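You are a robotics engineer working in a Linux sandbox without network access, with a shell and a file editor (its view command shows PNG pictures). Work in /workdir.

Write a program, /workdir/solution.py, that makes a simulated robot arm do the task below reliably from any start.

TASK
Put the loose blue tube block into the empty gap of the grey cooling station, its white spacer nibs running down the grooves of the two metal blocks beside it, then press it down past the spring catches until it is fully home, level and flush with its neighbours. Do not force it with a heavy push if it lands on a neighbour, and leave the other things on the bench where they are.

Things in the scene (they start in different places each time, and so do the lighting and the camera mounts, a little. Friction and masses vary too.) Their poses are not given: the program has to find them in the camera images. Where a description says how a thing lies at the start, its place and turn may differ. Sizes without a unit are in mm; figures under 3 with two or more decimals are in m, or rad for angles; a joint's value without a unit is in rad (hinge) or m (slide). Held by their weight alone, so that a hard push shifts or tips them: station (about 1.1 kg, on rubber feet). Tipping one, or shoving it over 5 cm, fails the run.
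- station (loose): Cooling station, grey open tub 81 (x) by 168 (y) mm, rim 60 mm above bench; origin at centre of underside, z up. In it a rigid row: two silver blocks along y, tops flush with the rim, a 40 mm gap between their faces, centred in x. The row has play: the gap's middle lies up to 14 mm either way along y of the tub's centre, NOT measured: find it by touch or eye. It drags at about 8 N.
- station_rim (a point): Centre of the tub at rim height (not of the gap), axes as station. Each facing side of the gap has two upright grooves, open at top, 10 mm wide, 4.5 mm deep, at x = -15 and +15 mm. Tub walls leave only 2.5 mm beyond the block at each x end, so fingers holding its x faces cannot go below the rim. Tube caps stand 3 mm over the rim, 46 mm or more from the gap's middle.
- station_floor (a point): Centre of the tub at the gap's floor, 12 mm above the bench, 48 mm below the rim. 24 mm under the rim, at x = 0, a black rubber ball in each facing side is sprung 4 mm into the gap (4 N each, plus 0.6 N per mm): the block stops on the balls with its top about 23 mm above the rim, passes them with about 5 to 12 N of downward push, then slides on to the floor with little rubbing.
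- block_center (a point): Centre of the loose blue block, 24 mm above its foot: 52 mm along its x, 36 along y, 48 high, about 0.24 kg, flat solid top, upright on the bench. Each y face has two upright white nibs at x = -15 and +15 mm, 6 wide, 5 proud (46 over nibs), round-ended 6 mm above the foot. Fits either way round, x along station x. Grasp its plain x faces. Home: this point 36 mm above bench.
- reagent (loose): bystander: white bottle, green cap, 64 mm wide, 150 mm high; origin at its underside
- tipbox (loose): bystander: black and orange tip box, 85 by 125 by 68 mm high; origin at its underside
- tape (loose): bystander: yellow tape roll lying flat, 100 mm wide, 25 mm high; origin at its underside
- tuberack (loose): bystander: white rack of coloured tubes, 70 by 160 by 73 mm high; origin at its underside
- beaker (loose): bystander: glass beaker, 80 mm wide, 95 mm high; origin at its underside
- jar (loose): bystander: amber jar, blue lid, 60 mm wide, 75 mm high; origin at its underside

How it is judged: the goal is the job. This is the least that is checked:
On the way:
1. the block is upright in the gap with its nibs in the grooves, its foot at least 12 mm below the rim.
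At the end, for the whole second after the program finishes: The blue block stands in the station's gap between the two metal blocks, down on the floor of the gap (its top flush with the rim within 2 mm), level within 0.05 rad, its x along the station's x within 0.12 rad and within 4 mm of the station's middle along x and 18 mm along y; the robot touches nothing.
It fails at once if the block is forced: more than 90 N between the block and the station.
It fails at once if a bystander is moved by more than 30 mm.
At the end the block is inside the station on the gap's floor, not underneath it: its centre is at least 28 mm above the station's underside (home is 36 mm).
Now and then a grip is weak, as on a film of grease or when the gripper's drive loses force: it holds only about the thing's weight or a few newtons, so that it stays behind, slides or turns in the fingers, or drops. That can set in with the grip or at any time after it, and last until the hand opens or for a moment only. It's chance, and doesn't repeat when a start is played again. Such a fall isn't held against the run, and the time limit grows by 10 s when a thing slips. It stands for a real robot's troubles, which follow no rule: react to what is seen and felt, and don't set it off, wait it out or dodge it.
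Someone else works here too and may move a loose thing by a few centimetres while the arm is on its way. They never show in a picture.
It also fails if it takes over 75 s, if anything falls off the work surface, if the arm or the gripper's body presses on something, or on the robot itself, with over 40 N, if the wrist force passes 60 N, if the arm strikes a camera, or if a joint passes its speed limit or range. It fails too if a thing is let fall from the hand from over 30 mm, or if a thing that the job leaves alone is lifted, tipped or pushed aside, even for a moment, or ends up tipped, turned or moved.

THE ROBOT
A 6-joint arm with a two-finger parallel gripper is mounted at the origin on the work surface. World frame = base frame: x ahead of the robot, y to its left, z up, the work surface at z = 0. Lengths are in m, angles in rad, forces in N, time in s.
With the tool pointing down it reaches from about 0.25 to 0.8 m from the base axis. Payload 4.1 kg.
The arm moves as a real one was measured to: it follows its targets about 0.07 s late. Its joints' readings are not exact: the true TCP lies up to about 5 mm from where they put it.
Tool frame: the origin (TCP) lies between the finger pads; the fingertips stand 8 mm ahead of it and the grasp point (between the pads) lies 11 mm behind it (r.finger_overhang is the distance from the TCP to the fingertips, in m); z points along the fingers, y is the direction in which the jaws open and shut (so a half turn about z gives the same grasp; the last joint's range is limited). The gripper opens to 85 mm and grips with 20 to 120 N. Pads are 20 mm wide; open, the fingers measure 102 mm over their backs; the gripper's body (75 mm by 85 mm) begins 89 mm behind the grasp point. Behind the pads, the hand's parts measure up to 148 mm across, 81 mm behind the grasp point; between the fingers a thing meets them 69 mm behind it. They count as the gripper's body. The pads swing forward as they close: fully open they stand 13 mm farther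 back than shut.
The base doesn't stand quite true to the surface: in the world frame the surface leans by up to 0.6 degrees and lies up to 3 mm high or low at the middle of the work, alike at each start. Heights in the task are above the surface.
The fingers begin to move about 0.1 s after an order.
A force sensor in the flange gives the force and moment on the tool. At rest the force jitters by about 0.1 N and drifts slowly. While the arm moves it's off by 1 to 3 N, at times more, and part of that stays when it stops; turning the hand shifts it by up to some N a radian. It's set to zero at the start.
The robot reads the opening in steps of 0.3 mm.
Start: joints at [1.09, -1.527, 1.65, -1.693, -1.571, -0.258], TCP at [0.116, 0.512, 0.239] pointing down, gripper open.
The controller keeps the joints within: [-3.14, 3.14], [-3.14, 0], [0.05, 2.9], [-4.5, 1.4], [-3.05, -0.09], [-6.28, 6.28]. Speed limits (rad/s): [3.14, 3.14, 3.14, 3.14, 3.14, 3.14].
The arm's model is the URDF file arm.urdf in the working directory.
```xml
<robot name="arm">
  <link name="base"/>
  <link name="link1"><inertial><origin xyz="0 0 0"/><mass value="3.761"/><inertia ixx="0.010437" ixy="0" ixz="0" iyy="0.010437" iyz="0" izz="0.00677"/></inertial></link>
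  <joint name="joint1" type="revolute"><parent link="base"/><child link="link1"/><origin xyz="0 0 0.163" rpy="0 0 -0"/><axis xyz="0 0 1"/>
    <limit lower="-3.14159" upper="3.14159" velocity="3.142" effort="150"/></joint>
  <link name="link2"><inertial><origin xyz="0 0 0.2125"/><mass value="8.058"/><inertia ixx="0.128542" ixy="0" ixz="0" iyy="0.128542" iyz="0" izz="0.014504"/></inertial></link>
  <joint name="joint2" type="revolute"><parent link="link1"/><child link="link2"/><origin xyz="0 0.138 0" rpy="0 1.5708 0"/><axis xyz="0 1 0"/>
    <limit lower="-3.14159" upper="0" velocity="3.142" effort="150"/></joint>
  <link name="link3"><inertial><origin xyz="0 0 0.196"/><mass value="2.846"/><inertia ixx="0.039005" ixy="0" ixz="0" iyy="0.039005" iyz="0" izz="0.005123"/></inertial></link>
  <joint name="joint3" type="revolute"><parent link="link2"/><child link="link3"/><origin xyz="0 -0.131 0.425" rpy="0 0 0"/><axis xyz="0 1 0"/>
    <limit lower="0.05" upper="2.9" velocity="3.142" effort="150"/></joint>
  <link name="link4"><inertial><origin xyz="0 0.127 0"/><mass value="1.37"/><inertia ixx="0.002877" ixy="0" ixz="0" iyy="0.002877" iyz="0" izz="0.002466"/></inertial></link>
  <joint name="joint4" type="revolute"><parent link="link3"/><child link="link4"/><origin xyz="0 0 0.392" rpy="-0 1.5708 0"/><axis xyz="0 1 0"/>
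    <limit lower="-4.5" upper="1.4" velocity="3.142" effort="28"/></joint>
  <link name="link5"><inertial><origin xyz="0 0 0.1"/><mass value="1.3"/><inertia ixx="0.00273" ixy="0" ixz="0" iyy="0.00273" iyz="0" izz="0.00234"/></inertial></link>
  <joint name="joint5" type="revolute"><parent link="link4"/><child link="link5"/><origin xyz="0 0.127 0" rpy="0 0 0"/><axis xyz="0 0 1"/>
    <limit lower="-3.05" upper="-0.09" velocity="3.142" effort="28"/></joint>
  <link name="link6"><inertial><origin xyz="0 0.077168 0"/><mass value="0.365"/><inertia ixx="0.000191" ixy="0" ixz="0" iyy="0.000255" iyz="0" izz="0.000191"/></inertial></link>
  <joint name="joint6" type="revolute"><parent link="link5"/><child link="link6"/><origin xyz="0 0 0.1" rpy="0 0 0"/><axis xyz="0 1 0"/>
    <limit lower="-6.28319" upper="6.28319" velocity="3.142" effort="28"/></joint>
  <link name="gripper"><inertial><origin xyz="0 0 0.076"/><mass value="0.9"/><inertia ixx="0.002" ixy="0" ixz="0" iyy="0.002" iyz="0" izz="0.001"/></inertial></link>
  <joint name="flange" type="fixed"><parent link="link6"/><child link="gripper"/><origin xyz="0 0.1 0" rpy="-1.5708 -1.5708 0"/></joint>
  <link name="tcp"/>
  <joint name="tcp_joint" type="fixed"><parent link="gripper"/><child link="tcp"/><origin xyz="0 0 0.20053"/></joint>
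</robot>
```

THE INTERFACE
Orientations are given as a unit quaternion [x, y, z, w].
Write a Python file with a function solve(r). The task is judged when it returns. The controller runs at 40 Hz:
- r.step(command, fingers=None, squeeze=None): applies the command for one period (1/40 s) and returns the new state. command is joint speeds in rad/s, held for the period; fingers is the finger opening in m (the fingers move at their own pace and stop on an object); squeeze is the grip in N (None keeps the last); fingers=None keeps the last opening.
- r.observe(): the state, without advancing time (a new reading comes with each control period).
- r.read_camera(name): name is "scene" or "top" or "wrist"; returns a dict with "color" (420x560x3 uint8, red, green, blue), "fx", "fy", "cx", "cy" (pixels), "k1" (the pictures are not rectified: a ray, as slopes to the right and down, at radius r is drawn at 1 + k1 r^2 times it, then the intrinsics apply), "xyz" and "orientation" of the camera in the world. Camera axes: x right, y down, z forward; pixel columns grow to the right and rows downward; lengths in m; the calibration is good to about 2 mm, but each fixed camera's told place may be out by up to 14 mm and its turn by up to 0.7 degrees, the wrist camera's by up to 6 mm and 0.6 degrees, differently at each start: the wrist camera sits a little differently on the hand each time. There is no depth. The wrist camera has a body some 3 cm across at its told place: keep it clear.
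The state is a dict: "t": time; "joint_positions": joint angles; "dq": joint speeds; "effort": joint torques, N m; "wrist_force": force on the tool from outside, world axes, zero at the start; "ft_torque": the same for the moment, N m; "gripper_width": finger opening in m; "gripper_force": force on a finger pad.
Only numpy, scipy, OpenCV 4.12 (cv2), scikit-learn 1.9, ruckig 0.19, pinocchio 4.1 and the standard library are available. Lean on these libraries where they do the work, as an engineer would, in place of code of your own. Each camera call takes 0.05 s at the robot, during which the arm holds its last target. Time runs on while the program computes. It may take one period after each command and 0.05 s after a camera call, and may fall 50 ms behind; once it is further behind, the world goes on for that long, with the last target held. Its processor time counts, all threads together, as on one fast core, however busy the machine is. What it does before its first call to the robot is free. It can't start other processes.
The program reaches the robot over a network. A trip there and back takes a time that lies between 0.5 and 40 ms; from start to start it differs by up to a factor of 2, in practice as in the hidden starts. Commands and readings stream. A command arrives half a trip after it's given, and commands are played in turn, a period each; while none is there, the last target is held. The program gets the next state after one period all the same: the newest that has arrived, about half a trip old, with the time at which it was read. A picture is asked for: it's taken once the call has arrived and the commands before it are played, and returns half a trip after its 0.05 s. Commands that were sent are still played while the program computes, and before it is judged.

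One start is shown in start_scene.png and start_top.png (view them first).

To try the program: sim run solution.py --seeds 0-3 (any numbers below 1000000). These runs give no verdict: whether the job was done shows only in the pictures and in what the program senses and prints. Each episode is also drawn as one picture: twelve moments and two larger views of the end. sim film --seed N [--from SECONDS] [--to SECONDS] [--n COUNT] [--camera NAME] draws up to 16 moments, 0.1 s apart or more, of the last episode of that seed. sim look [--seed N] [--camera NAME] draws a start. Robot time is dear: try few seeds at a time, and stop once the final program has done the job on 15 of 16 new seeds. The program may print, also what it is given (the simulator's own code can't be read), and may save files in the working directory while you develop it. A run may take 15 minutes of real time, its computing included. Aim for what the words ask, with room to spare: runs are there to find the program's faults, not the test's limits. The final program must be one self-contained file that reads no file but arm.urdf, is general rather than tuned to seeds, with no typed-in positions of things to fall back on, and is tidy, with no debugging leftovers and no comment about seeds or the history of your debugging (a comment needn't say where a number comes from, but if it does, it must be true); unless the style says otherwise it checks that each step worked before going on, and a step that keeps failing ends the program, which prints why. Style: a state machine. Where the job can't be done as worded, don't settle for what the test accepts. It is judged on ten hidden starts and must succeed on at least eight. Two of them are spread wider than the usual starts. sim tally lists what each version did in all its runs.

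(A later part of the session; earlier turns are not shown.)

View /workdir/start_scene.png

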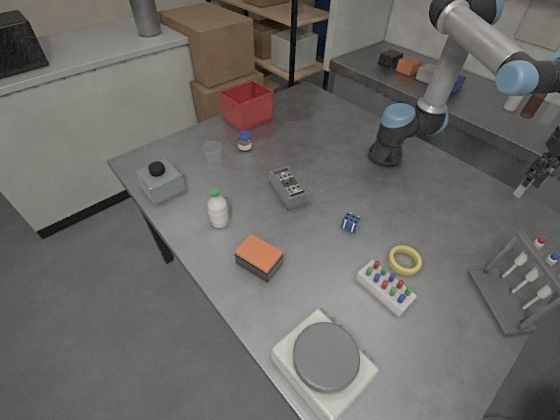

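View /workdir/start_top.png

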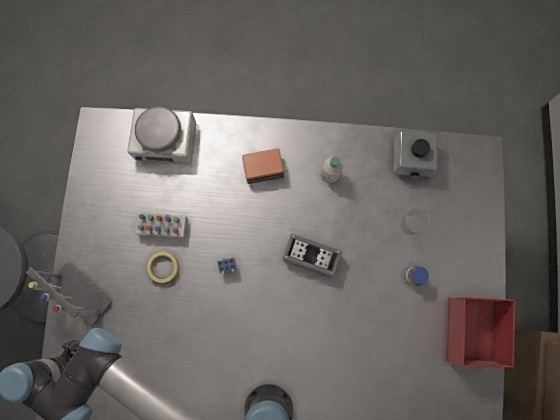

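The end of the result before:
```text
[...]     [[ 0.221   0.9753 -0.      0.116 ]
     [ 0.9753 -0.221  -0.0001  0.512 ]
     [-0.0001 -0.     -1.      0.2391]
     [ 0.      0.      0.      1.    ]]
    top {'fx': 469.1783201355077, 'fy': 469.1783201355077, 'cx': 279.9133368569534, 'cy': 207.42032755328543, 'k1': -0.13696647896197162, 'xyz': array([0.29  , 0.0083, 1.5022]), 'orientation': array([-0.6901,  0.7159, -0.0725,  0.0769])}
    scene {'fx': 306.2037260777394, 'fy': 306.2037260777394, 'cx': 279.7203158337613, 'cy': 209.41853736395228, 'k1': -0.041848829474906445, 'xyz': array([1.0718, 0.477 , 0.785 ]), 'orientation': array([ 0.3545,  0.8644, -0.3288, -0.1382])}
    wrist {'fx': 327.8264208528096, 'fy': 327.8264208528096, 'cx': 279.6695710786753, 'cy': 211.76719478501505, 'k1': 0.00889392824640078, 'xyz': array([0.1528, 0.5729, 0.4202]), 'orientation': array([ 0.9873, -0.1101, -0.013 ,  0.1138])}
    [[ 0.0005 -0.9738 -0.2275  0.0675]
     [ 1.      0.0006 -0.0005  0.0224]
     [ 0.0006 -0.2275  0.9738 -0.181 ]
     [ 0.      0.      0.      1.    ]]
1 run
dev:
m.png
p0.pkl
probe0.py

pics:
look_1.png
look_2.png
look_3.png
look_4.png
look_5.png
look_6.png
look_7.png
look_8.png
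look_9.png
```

```bash
cd /workdir; cat > dev/lib.py <<'E'
import numpy as np, pickle, pinocchio as pin, cv2
from scipy.spatial.transform import Rotation as Rot
np.set_printoptions(precision=4,suppress=True)
DT=1/40
m=pin.buildModelFromUrdf('arm.urdf'); d=m.createData(); f=m.getFrameId('tcp')
def fk(q):
    pin.framesForwardKinematics(m,d,np.array(q)); return d.oMf[f].homogeneous.copy()
def ik(T,q):
    q=q.copy()
    for i in range(50):
        A=fk(q); e=np.r_[T[:3,3]-A[:3,3],pin.log3(T[:3,:3]@A[:3,:3].T)]
        if np.linalg.norm(e)<1e-7: break
        J=pin.computeFrameJacobian(m,d,q,f,pin.LOCAL_WORLD_ALIGNED)
        dq=np.linalg.solve(J,e); q+=dq*min(1,0.4/np.abs(dq).max())
    return q
def down(p,yaw):
    T=np.eye(4); c,s=np.cos(yaw),np.sin(yaw)
    T[:3,:3]=[[c,s,0],[s,-c,0],[0,0,-1]]; T[:3,3]=p; return T
def ray(c,u,v,z):
    x=np.array([(u-c['cx'])/c['fx'],(v-c['cy'])/c['fy']]); y=x.copy()
    for i in range(10): y=x/(1+c['k1']*y@y)
    dd=Rot.from_quat(c['orientation']).apply(np.r_[y,1]); return c['xyz']+dd*(z-c['xyz'][2])/dd[2]
class Arm:
    def __init__(s,r): s.r=r; s.q=np.array(r.observe()['joint_positions']); s.log=[]
    def go(s,T,dur):
        q1=ik(T,s.q); q0=s.q.copy(); n=int(dur/DT)
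        for i in range(1,n+1):
            u=i/n; q=q0+(q1-q0)*(10*u**3-15*u**4+6*u**5); s.log.append(s.r.step((q-s.q)/DT)); s.q=q
        s.wait(.3)
    def wait(s,t,**k):
        for i in range(int(t/DT)): s.log.append(s.r.step(np.zeros(6),**k))
E
cat > dev/probe1.py <<E
$(cat dev/lib.py)
def solve(r):
    a=Arm(r); top=r.read_camera('top')
    b=ray(top,249,243,.045); s=ray(top,323,217,.06); print(b,s)
    out=[]
    def snap(n):
        c=r.read_camera('wrist'); c['state']=r.observe(); out.append(c); cv2.imwrite(f'dev/w_{n}.png',cv2.resize(c['color'][...,::-1],None,fx=2,fy=2,interpolation=cv2.INTER_CUBIC))
    a.go(down([.3,.35,.26],1.35),1.2)
    a.go(down([b[0],b[1],.14],np.pi/2),1.5); snap(0)
    a.go(down([b[0],b[1],.08],np.pi/2),1); snap(1)
    a.go(down([s[0],s[1],.16],np.pi/2+.3),1.5); snap(2)
    a.go(down([s[0],s[1],.085],np.pi/2+.3),1.); snap(3)
    a.go(down([s[0],s[1],.085],.3),1.5); snap(4)
    a.go(down([s[0],s[1],.085],-np.pi/2+.3),1.5); snap(5)
    pickle.dump((out,a.log),open('dev/p1.pkl','wb'))
E
sim run dev/probe1.py --seeds 1
```

```text
seed 1: ran (12.75 s)
  peaks (forces smoothed over 0.04 s; joint_speed as a share of its limit): {'wrist_N': 1.33, 'joint_speed': 0.62}
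  printed:
    [0.4931 0.1126 0.045 ] [ 0.5643 -0.122   0.06  ]
seed 1 drawn, picture: /workdir/pics/film_2_1.png
1 run
```

```bash
cd /workdir; python3 -c "
import cv2,numpy as np
ims=[cv2.imread(f'dev/w_{i}.png') for i in range(6)]
cv2.imwrite('dev/m.png',np.vstack([np.hstack(ims[i*2:i*2+2]) for i in range(2)]))
cv2.imwrite('dev/m2.png',np.hstack(ims[4:]))
"
```

View /workdir/dev/m.png

View /workdir/dev/m2.png

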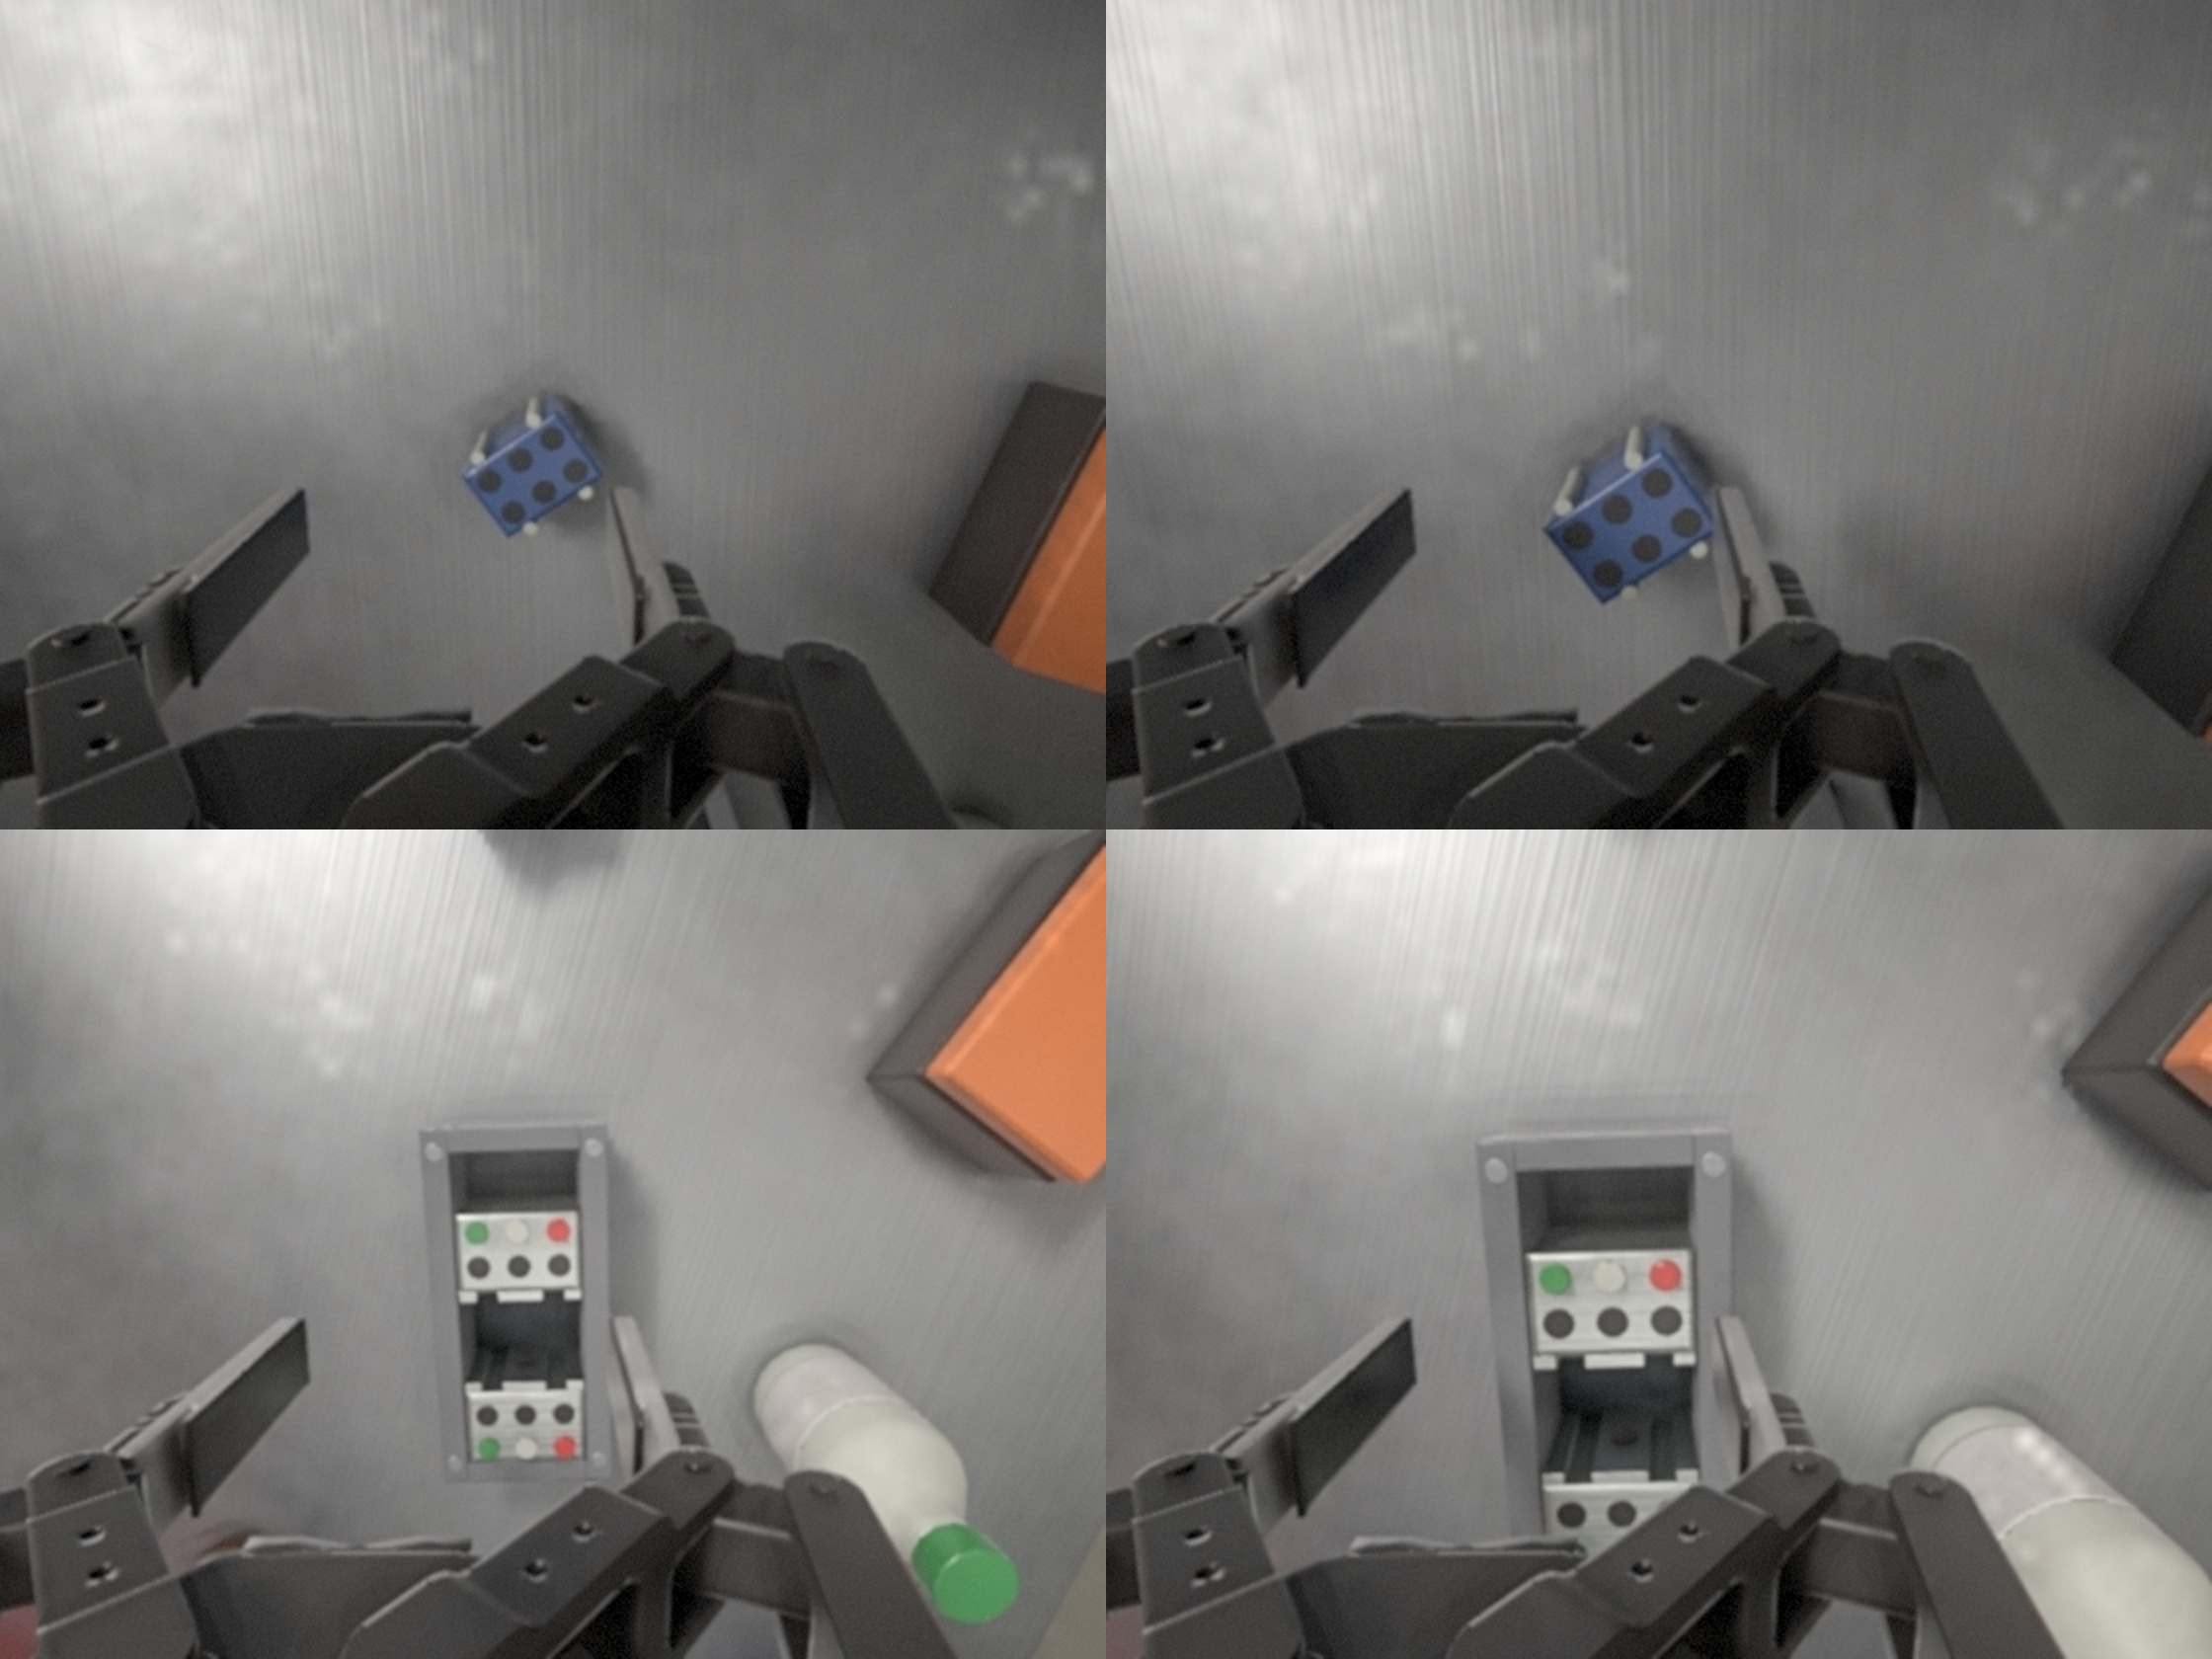

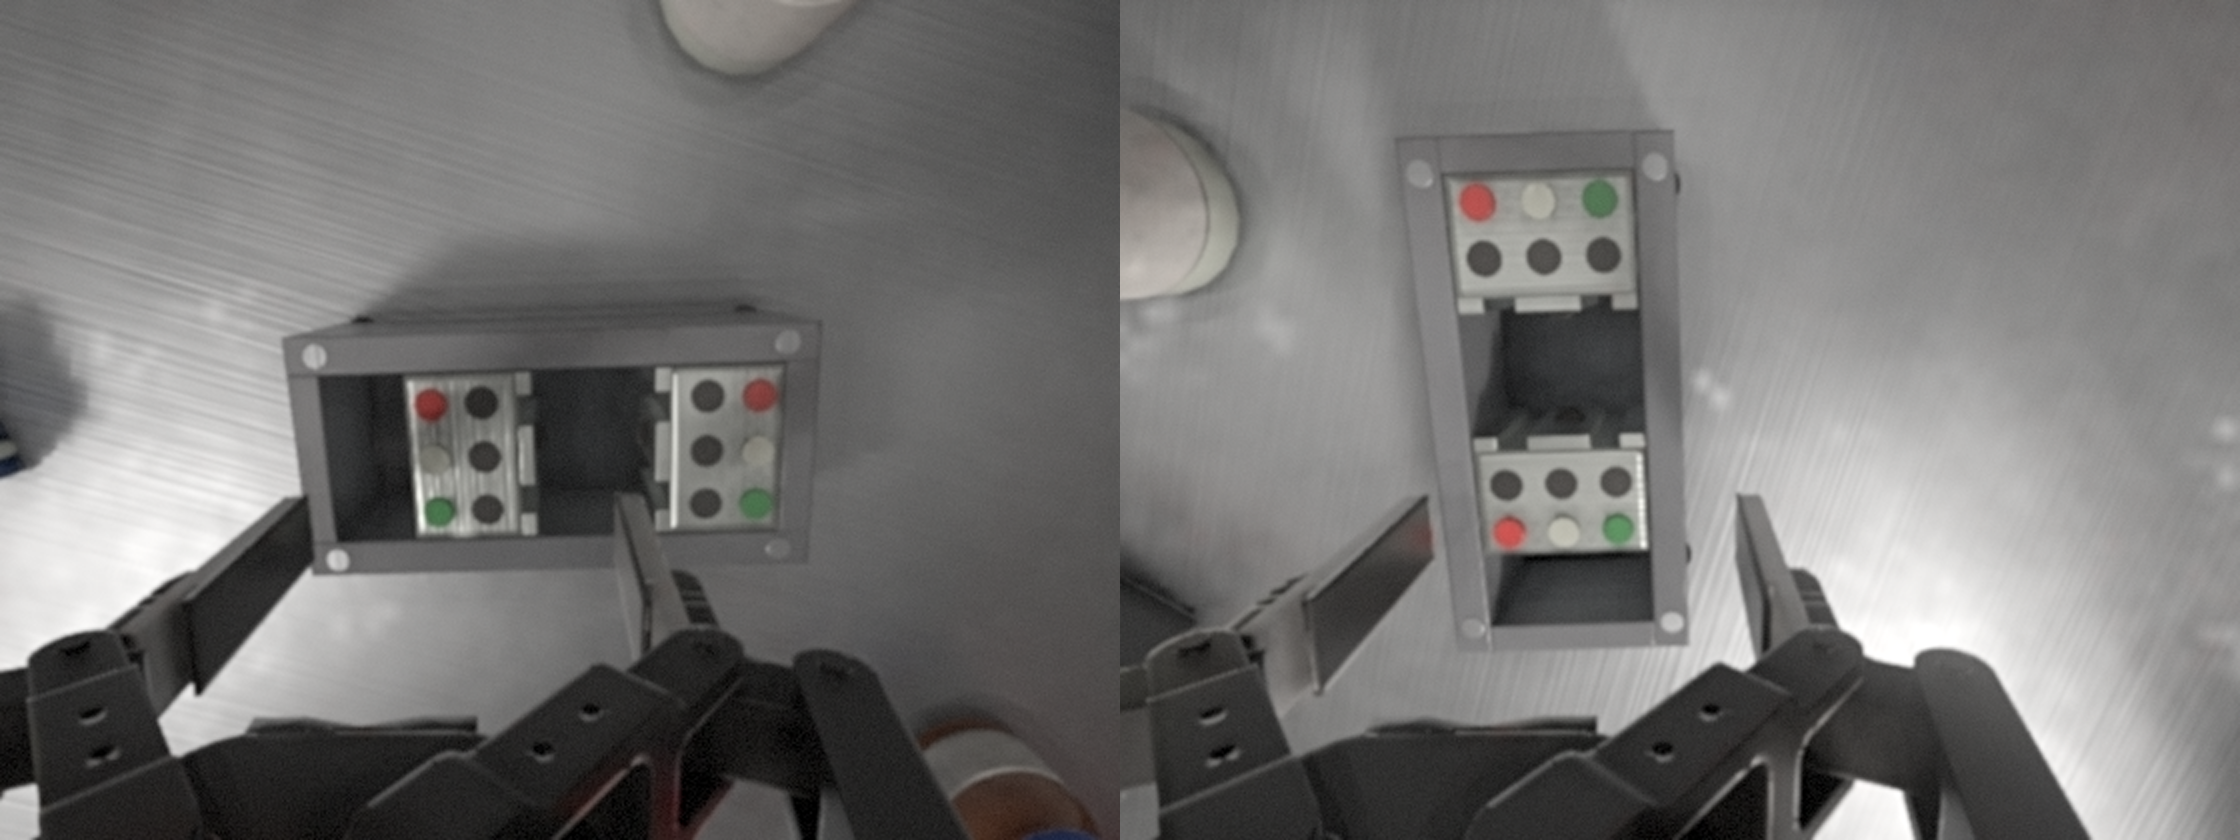

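```bash
cd /workdir; cat > dev/geo.py <<'E'
import sys; sys.path.insert(0,'dev')
from lib import *
out,log=pickle.load(open('dev/p1.pkl','rb'))
def ortho(c,ctr,z,half,res,yaw=0):
    n=int(half/res); g=np.arange(-n,n+1)*res
    X,Y=np.meshgrid(g,g); cs,sn=np.cos(yaw),np.sin(yaw)
    P=np.stack([ctr[0]+cs*X-sn*Y,ctr[1]+sn*X+cs*Y,0*X+z],-1)
    p=(P-c['xyz'])@Rot.from_quat(c['orientation']).as_matrix(); x=p[...,:2]/p[...,2:]
    x=x*(1+c['k1']*(x**2).sum(-1,keepdims=True))
    return cv2.remap(c['color'],(x[...,0]*c['fx']+c['cx']).astype('f4'),(x[...,1]*c['fy']+c['cy']).astype('f4'),cv2.INTER_CUBIC)
ims=[]
for i,c in enumerate(out):
    ctr,z,yaw=((.4931,.1126),.048,0) if i<2 else ((.5643,-.122),.06,.3)
    o=ortho(c,ctr,z,.1,.0004,yaw); ims.append(o)
    g=np.arange(-18,19)*.4; R=np.hypot(*np.meshgrid(g,g)); t=np.clip((R-5.3)/1.2+.5,0,1).astype('f4')
    s=cv2.matchTemplate(o[...,2].astype('f4'),t,cv2.TM_CCOEFF_NORMED)
    pk=np.argwhere((s==cv2.dilate(s,np.ones((11,11))))&(s>.6))
    print(i,[(round((x+18-250)*.4,1),round((y+18-250)*.4,1),round(float(s[y,x]),2)) for y,x in pk.tolist()])
cv2.imwrite('dev/m.png',np.vstack([np.hstack(ims[:3]),np.hstack(ims[3:])])[...,::-1])
E
python3 dev/geo.py
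```

View /workdir/dev/m.png

```text
0 [(85.6, -85.6, 0.73), (80.8, -73.6, 0.62), (78.8, -69.2, 0.64), (-56.8, -58.0, 0.62), (4.4, -39.2, 0.91), (18.0, -29.6, 0.9), (-6.0, -24.8, 0.91), (32.0, -20.0, 0.9), (7.6, -14.8, 0.93), (21.6, -5.2, 0.91)]
1 [(71.6, -50.4, 0.64), (67.6, -41.2, 0.67), (3.6, -39.2, 0.9), (17.6, -29.6, 0.92), (-6.8, -24.8, 0.87), (59.2, -22.0, 0.6), (31.6, -20.0, 0.9), (7.6, -14.8, 0.93), (21.6, -5.2, 0.93)]
2 [(87.6, -90.4, 0.78), (-8.8, -79.6, 0.97), (9.2, -79.2, 0.97), (27.2, -78.8, 0.96), (80.4, -73.2, 0.67), (-2.8, -45.2, 0.6), (52.4, -24.4, 0.63), (-11.2, -7.2, 0.97), (6.8, -6.4, 0.98), (24.8, -6.0, 0.97), (-11.6, 8.8, 0.92), (24.4, 10.0, 0.96), (-11.2, 27.6, 0.73), (50.0, 32.8, 0.63)]
3 [(-9.6, -79.6, 0.97), (8.8, -78.8, 0.93), (70.0, -46.4, 0.65), (66.4, -37.6, 0.68), (-11.6, -6.8, 0.98), (6.8, -6.0, 0.99), (24.8, -5.6, 0.99), (-11.6, 8.4, 0.92), (24.4, 10.0, 0.97), (-9.2, 30.8, 0.65), (49.2, 35.2, 0.62)]
4 [(-7.2, -86.8, 0.77), (28.8, -85.6, 0.8), (56.0, -78.4, 0.68), (-63.6, -73.2, 0.64), (-7.6, -70.4, 0.98), (-46.4, -70.0, 0.65), (10.4, -70.0, 0.98), (28.8, -69.6, 0.97), (-37.6, -66.0, 0.64), (54.8, -45.6, 0.61), (54.4, -43.2, 0.61), (-9.6, 1.6, 0.97), (8.4, 2.4, 0.96), (26.4, 2.8, 0.97), (-10.0, 17.2, 0.85), (25.6, 18.8, 0.83)]
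5 [(1.6, -88.0, 0.9), (38.4, -87.2, 0.85), (1.2, -72.4, 0.98), (19.2, -71.6, 0.99), (37.6, -71.2, 0.99), (30.4, -29.6, 0.65), (13.2, -24.0, 0.68), (-1.2, 0.0, 0.98), (16.8, 0.8, 0.99), (35.2, 1.2, 0.99), (-45.6, 9.6, 0.63), (-1.2, 16.0, 0.92), (34.8, 17.2, 0.91)]
```

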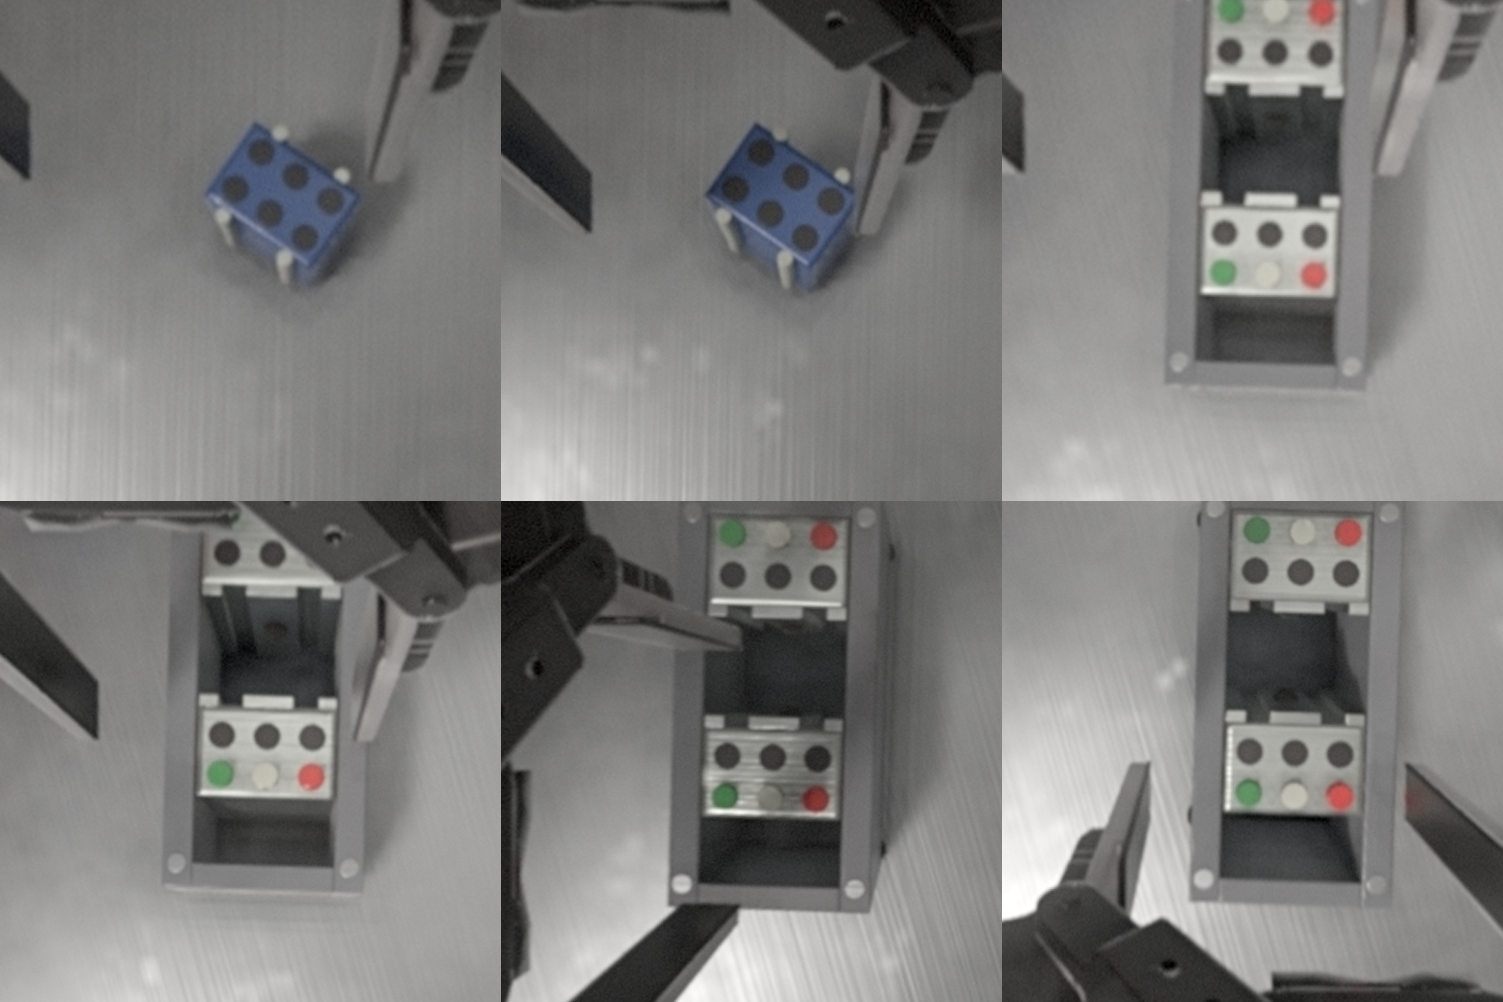

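```bash
cd /workdir; cat > dev/geo2.py <<'E'
import sys; sys.path.insert(0,'dev')
from lib import *
out,log=pickle.load(open('dev/p1.pkl','rb'))
for c in out:
    C=np.eye(4); C[:3,:3]=Rot.from_quat(c['orientation']).as_matrix(); C[:3,3]=c['xyz']
    M=np.linalg.inv(fk(c['state']['joint_positions']))@C
    print(M[:3,3]*1e3,Rot.from_matrix(M[:3,:3]).as_rotvec(),c['state']['wrist_force'],c['state']['t'])
for s in log[95:135:2]: print(s['t'],fk(s['joint_positions'])[:3,3]*1e3,s['wrist_force'])
E
python3 dev/geo2.py; mkdir -p dev/top; for s in $(seq 1 40); do p=$(sim look --seed $s --camera top | awk '{print $2}'); cp $p dev/top/$s.png; done
python3 -c "
import cv2,numpy as np
ims=[cv2.imread(f'dev/top/{i}.png')[110:330,90:470] for i in range(9,41)]
cv2.imwrite('dev/m.png',np.vstack([np.hstack(ims[i*5:i*5+5]) for i in range(6)]))
"
```

View /workdir/dev/m.png

```text
[  67.5272   22.3864 -181.02  ] [-0.1797 -0.1806  1.5627] [0.7464 1.186  0.3376] 3.325
[  67.5341   22.3889 -181.02  ] [-0.1797 -0.1806  1.5627] [ 0.311   0.7273 -0.0128] 4.65
[  67.5353   22.3858 -181.0199] [-0.1797 -0.1806  1.5627] [ 0.9533  2.172  -0.1958] 6.475
[  67.534    22.3855 -181.0162] [-0.1797 -0.1806  1.5627] [1.0569 1.8774 0.4703] 7.8
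[  67.5322   22.3869 -181.0195] [-0.1797 -0.1806  1.5627] [-3.6465  0.095   0.2552] 9.625
[  67.5362   22.386  -181.0241] [-0.1797 -0.1806  1.5627] [-5.3854  4.5411  0.0075] 11.45
2.45 [449.3577 207.6877 180.1042] [ 0.9366 -0.8197  0.2011]
2.5 [458.4261 192.3055 173.2374] [ 1.947   1.3029 -0.1595]
2.55 [466.2897 177.6333 166.8441] [ 1.1835  0.8886 -1.1756]
2.6 [472.9355 163.9967 161.0184] [0.5383 1.0681 0.1724]
2.65 [478.4309 151.7096 155.8615] [1.662  0.4869 0.6812]
2.7 [482.8396 140.9955 151.4195] [ 1.0653 -0.7431  0.4842]
2.75 [486.2763 132.0221 147.7472] [ 1.3002 -0.3048  0.8584]
2.8 [488.8545 124.8784 144.8504] [ 0.8952 -0.1037  0.5489]
2.85 [490.7216 119.5498 142.7908] [ 1.4437 -0.0966 -0.1114]
2.9 [491.8913 115.9257 141.2779] [ 0.3079  0.6291 -0.475 ]
2.95 [492.5913 113.7926 140.4169] [ 0.1213  0.2741 -0.0718]
3.0 [492.9219 112.8139 140.0356] [ 0.3033  0.4848 -0.0684]
3.05 [493.035  112.535  139.9428] [0.8678 0.8669 0.165 ]
3.1 [493.0631 112.5234 139.9527] [0.5401 1.1965 0.3926]
3.15 [493.0676 112.5444 139.9785] [0.8876 1.217  0.3165]
3.2 [493.0626 112.5645 139.9902] [0.9184 1.3153 0.242 ]
3.25 [493.0652 112.5761 139.9958] [1.0441 1.2513 0.1217]
3.35 [493.0664 112.5877 140.0028] [0.7514 0.8709 0.4   ]
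3.4 [493.0705 112.597  139.9875] [0.7649 1.144  0.5912]
3.45 [493.1096 112.5917 139.7988] [0.6223 1.4062 0.608 ]
```

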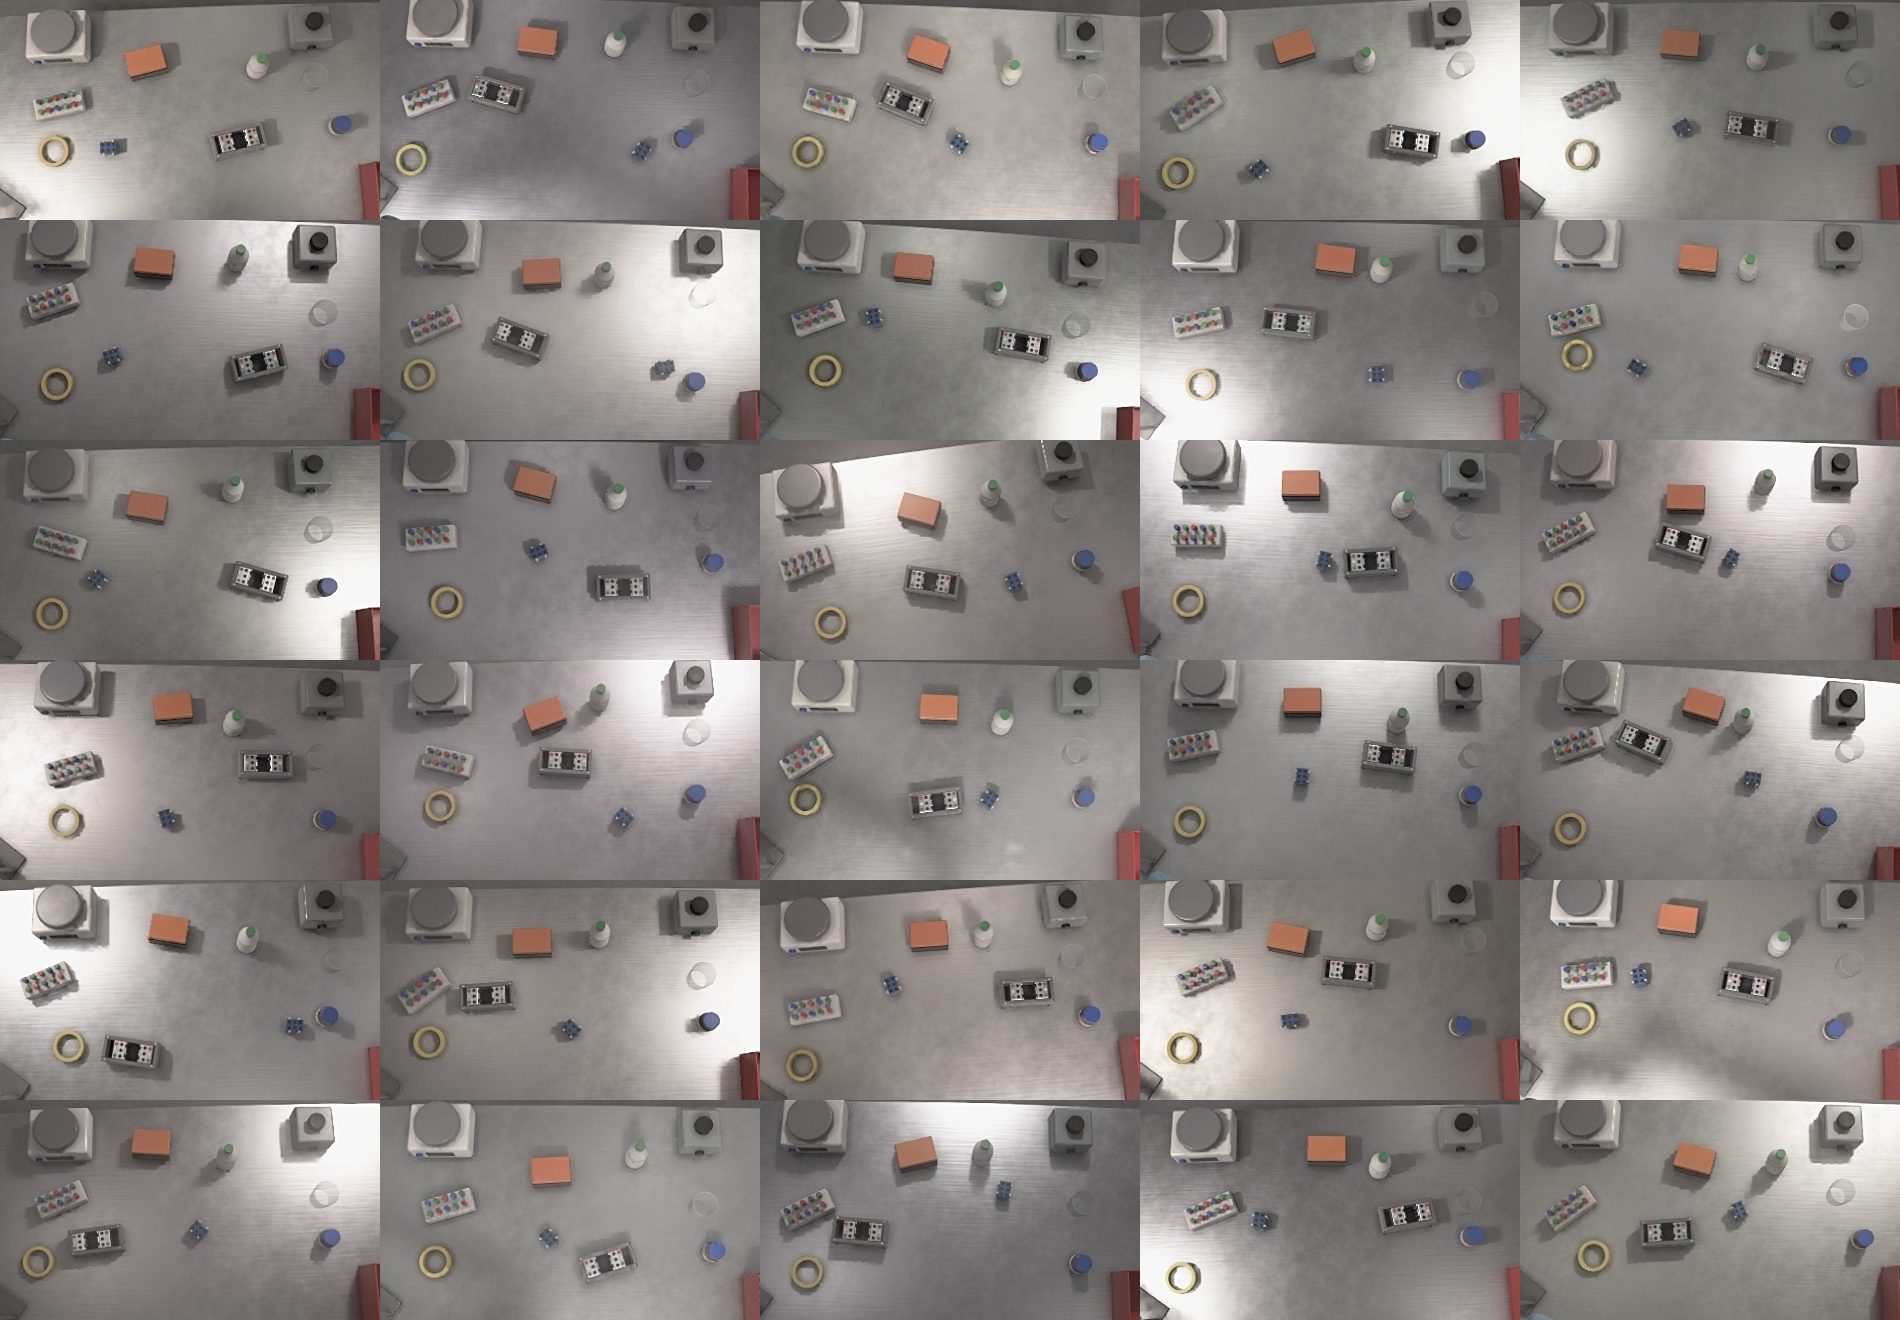

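```bash
cd /workdir; cat > dev/rough.py <<'E'
import sys; sys.path.insert(0,'dev')
from lib import *
c=pickle.load(open('dev/p0.pkl','rb'))['top']
def ortho(c,ctr,z,half,res,yaw=0):
    n=int(half/res); g=np.arange(-n,n+1)*res
    X,Y=np.meshgrid(g,g); cs,sn=np.cos(yaw),np.sin(yaw)
    P=np.stack([ctr[0]+cs*X-sn*Y,ctr[1]+sn*X+cs*Y,0*X+z],-1)
    p=(P-c['xyz'])@Rot.from_quat(c['orientation']).as_matrix(); x=p[...,:2]/p[...,2:]
    x=x*(1+c['k1']*(x**2).sum(-1,keepdims=True))
    return cv2.remap(c['color'],(x[...,0]*c['fx']+c['cx']).astype('f4'),(x[...,1]*c['fy']+c['cy']).astype('f4'),cv2.INTER_LINEAR)
tiles=[]
for i in range(1,41):
    c['color']=cv2.imread(f'dev/top/{i}.png')[...,::-1].copy()
    o=ortho(c,(.45,0),.05,.55,.003); f=cv2.GaussianBlur(o.astype('f4'),(0,0),1)
    bl=(f[...,2]-np.maximum(f[...,0],f[...,1]))/(f[...,2]+20)
    bl=(f[...,2]-f[...,0])/(f[...,2]+20); bl-=np.median(bl)
    m=cv2.morphologyEx((bl>.1).astype('u1'),cv2.MORPH_CLOSE,np.ones((3,3)))
    n,lab,st,ce=cv2.connectedComponentsWithStats(m)
    r=[]
    for k in range(1,n):
        if 60<st[k,4]<700:
            px=f[lab==k]; r.append((st[k,4]*9,tuple(((ce[k]-183)*3+[450,0]).astype(int).tolist()),round(float(bl[lab==k].mean()),2),px.mean(0).astype(int).tolist()))
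    g=(f[...,1]-np.maximum(f[...,0],f[...,2]))/(f[...,1]+20)
    n,lab,st,ce=cv2.connectedComponentsWithStats((g>.1).astype('u1'))
    print(i,[(int(a[0]),)+a[1:] for a in r], 'G',sorted((st[1:,4]*9).tolist())[-3:])
E
python3 dev/rough.py
```

```text
1 [(3069, (460, -355), 0.3, [106, 116, 152]), (2052, (492, 110), 0.2, [76, 80, 93]), (3663, (161, 520), 0.19, [117, 133, 142])] G [126, 162, 846]
2 [(3024, (413, -422), 0.31, [64, 68, 93]), (2106, (540, -30), 0.2, [65, 68, 79]), (5472, (145, 510), 0.19, [86, 96, 104])] G [621]
3 [(2925, (425, -439), 0.29, [78, 83, 108]), (2106, (544, 190), 0.2, [83, 86, 101]), (4203, (204, 519), 0.2, [94, 106, 113])] G [9, 18, 747]
4 [(2799, (382, -399), 0.3, [92, 98, 130]), (2034, (531, -157), 0.19, [92, 96, 111]), (1485, (214, 536), 0.18, [103, 115, 123])] G [18, 18, 657]
5 [(3096, (487, -423), 0.3, [74, 80, 110]), (2322, (494, 117), 0.2, [78, 82, 98]), (4689, (141, 511), 0.19, [98, 111, 120])] G [72, 99, 783]
6 [(2673, (441, -434), 0.26, [86, 88, 113]), (1620, (637, -155), 0.15, [80, 80, 90]), (1575, (154, 537), 0.19, [80, 89, 96])] G [9, 27, 567]
7 [(3222, (409, -449), 0.32, [83, 90, 123]), (2151, (451, 157), 0.2, [82, 86, 101]), (1143, (222, 539), 0.18, [91, 101, 107])] G [72, 81, 774]
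8 [(2628, (409, -398), 0.27, [79, 85, 113]), (1782, (593, -48), 0.17, [67, 71, 83]), (1458, (170, 536), 0.16, [93, 105, 112])] G [171, 189, 720]
9 [(2898, (501, -469), 0.29, [82, 87, 113]), (2133, (453, 269), 0.19, [87, 91, 104]), (3654, (161, 520), 0.19, [91, 103, 109])] G [45, 45, 756]
10 [(2853, (461, -343), 0.27, [88, 95, 125]), (1782, (424, -203), 0.16, [76, 80, 93]), (1161, (196, 537), 0.15, [88, 97, 104])] G [729]
11 [(3195, (443, -452), 0.34, [101, 111, 149]), (2133, (455, -10), 0.21, [94, 98, 113]), (2835, (199, 526), 0.19, [118, 131, 139])] G [81, 108, 711]
12 [(2673, (453, -443), 0.26, [104, 110, 140]), (1890, (385, 240), 0.19, [65, 69, 79]), (4716, (144, 516), 0.2, [99, 112, 121])] G [81, 108, 783]
13 [(2889, (470, -400), 0.27, [69, 75, 96]), (1575, (512, 103), 0.16, [70, 73, 82]), (3060, (170, 524), 0.17, [70, 79, 84])] G [666]
14 [(2961, (458, -442), 0.3, [74, 81, 109]), (2133, (490, 259), 0.18, [66, 69, 81]), (1764, (191, 535), 0.18, [85, 95, 103])] G [72, 108, 513]
15 [(2502, (385, -372), 0.23, [107, 110, 136]), (594, (433, -276), 0.11, [105, 105, 113]), (3591, (214, 522), 0.19, [96, 108, 116])] G [288]
16 [(2709, (417, -415), 0.26, [107, 113, 144]), (2448, (611, 253), 0.21, [70, 75, 89]), (1404, (200, 537), 0.18, [96, 109, 117])] G [81, 99, 666]
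17 [(2988, (391, -423), 0.28, [83, 89, 119]), (1737, (418, -125), 0.17, [81, 84, 97]), (1215, (167, 535), 0.13, [157, 168, 178])] G [36, 54, 783]
18 [(2988, (431, -451), 0.34, [73, 84, 118]), (1539, (450, 245), 0.17, [66, 70, 81]), (2916, (210, 525), 0.17, [102, 116, 125])] G [126, 144, 783]
19 [(2439, (431, -415), 0.21, [109, 111, 134]), (2124, (480, 307), 0.18, [69, 72, 82]), (2727, (148, 527), 0.19, [93, 105, 112])] G [666]
20 [(2853, (507, -445), 0.27, [88, 93, 124]), (2007, (560, 113), 0.19, [67, 70, 84]), (2673, (174, 528), 0.17, [98, 110, 120])] G [117, 126, 738]
21 [(3024, (519, -415), 0.29, [75, 81, 105]), (2232, (454, -181), 0.2, [75, 79, 92])] G [486]
22 [(3123, (452, -404), 0.3, [79, 87, 120]), (1890, (529, 33), 0.18, [73, 77, 91]), (1449, (196, 537), 0.16, [84, 94, 101])] G [81, 108, 828]
23 [(3006, (476, -399), 0.3, [83, 90, 121]), (1782, (533, -49), 0.19, [72, 76, 88]), (3213, (205, 525), 0.18, [97, 109, 117])] G [27, 27, 180]
24 [(2907, (392, -409), 0.29, [66, 69, 93]), (2034, (413, 92), 0.2, [71, 74, 87]), (3996, (177, 520), 0.2, [77, 86, 93])] G [711]
25 [(2601, (474, -383), 0.24, [99, 102, 130]), (1602, (409, -148), 0.16, [86, 88, 101]), (3888, (194, 520), 0.19, [106, 119, 130])] G [351]
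26 [(2664, (461, -411), 0.25, [105, 111, 142]), (1800, (465, -105), 0.18, [91, 95, 110]), (3726, (181, 521), 0.18, [119, 134, 144])] G [72, 72, 720]
27 [(3015, (469, -434), 0.3, [69, 76, 105]), (1818, (543, 103), 0.18, [67, 71, 84]), (4005, (215, 519), 0.18, [92, 104, 113])] G [540]
28 [(2790, (402, -348), 0.29, [81, 87, 115]), (1809, (532, -117), 0.18, [73, 77, 88]), (1980, (189, 534), 0.19, [97, 109, 117])] G [27, 558]
29 [(2952, (466, -423), 0.29, [73, 79, 106]), (2115, (438, -304), 0.19, [69, 73, 86]), (4032, (155, 520), 0.18, [88, 100, 107])] G [729]
30 [(2691, (448, -424), 0.23, [112, 115, 140]), (6291, (-19, 41), 0.2, [82, 92, 99]), (1980, (440, 13), 0.19, [76, 78, 90]), (2133, (156, 532), 0.19, [97, 107, 115])] G [567]
31 [(3195, (468, -430), 0.34, [87, 94, 129]), (2403, (583, 196), 0.22, [81, 84, 98]), (5292, (127, 510), 0.21, [107, 119, 128]), (567, (528, 514), 0.18, [100, 100, 114])] G [18, 36, 522]
32 [(3258, (436, -399), 0.33, [72, 78, 104]), (2124, (472, 140), 0.21, [81, 85, 96]), (2484, (173, 529), 0.2, [75, 84, 89])] G [702]
33 [(3159, (425, -377), 0.3, [102, 109, 142]), (2691, (613, 238), 0.22, [96, 102, 118]), (2241, (186, 531), 0.2, [100, 112, 120])] G [144, 162, 891]
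34 [(2691, (459, -428), 0.26, [101, 104, 134]), (1422, (499, -11), 0.15, [78, 79, 89]), (4761, (166, 514), 0.19, [99, 110, 118])] G [432]
35 [(3114, (417, -441), 0.29, [101, 110, 146]), (5670, (-20, 40), 0.17, [101, 113, 122]), (1611, (476, 83), 0.16, [90, 94, 106]), (2331, (157, 531), 0.18, [106, 120, 129])] G [630]
36 [(2817, (379, -395), 0.27, [70, 75, 102]), (1602, (619, -160), 0.14, [79, 82, 94]), (1296, (173, 537), 0.16, [84, 94, 102])] G [126]
37 [(3276, (467, -439), 0.31, [76, 84, 115]), (2007, (536, 237), 0.18, [80, 84, 97]), (4608, (155, 512), 0.19, [96, 109, 118])] G [9, 81, 747]
38 [(2862, (455, -472), 0.29, [94, 101, 129]), (2061, (558, -77), 0.19, [89, 93, 106]), (4122, (210, 519), 0.19, [107, 121, 128])] G [45, 45, 432]
39 [(2475, (473, -415), 0.24, [82, 85, 107]), (1881, (494, 245), 0.17, [62, 65, 75]), (4644, (155, 515), 0.18, [86, 97, 104])] G [378]
40 [(2889, (470, -416), 0.27, [73, 76, 98]), (1719, (481, 229), 0.16, [82, 84, 94]), (2367, (168, 526), 0.16, [104, 112, 118])] G [549]
```

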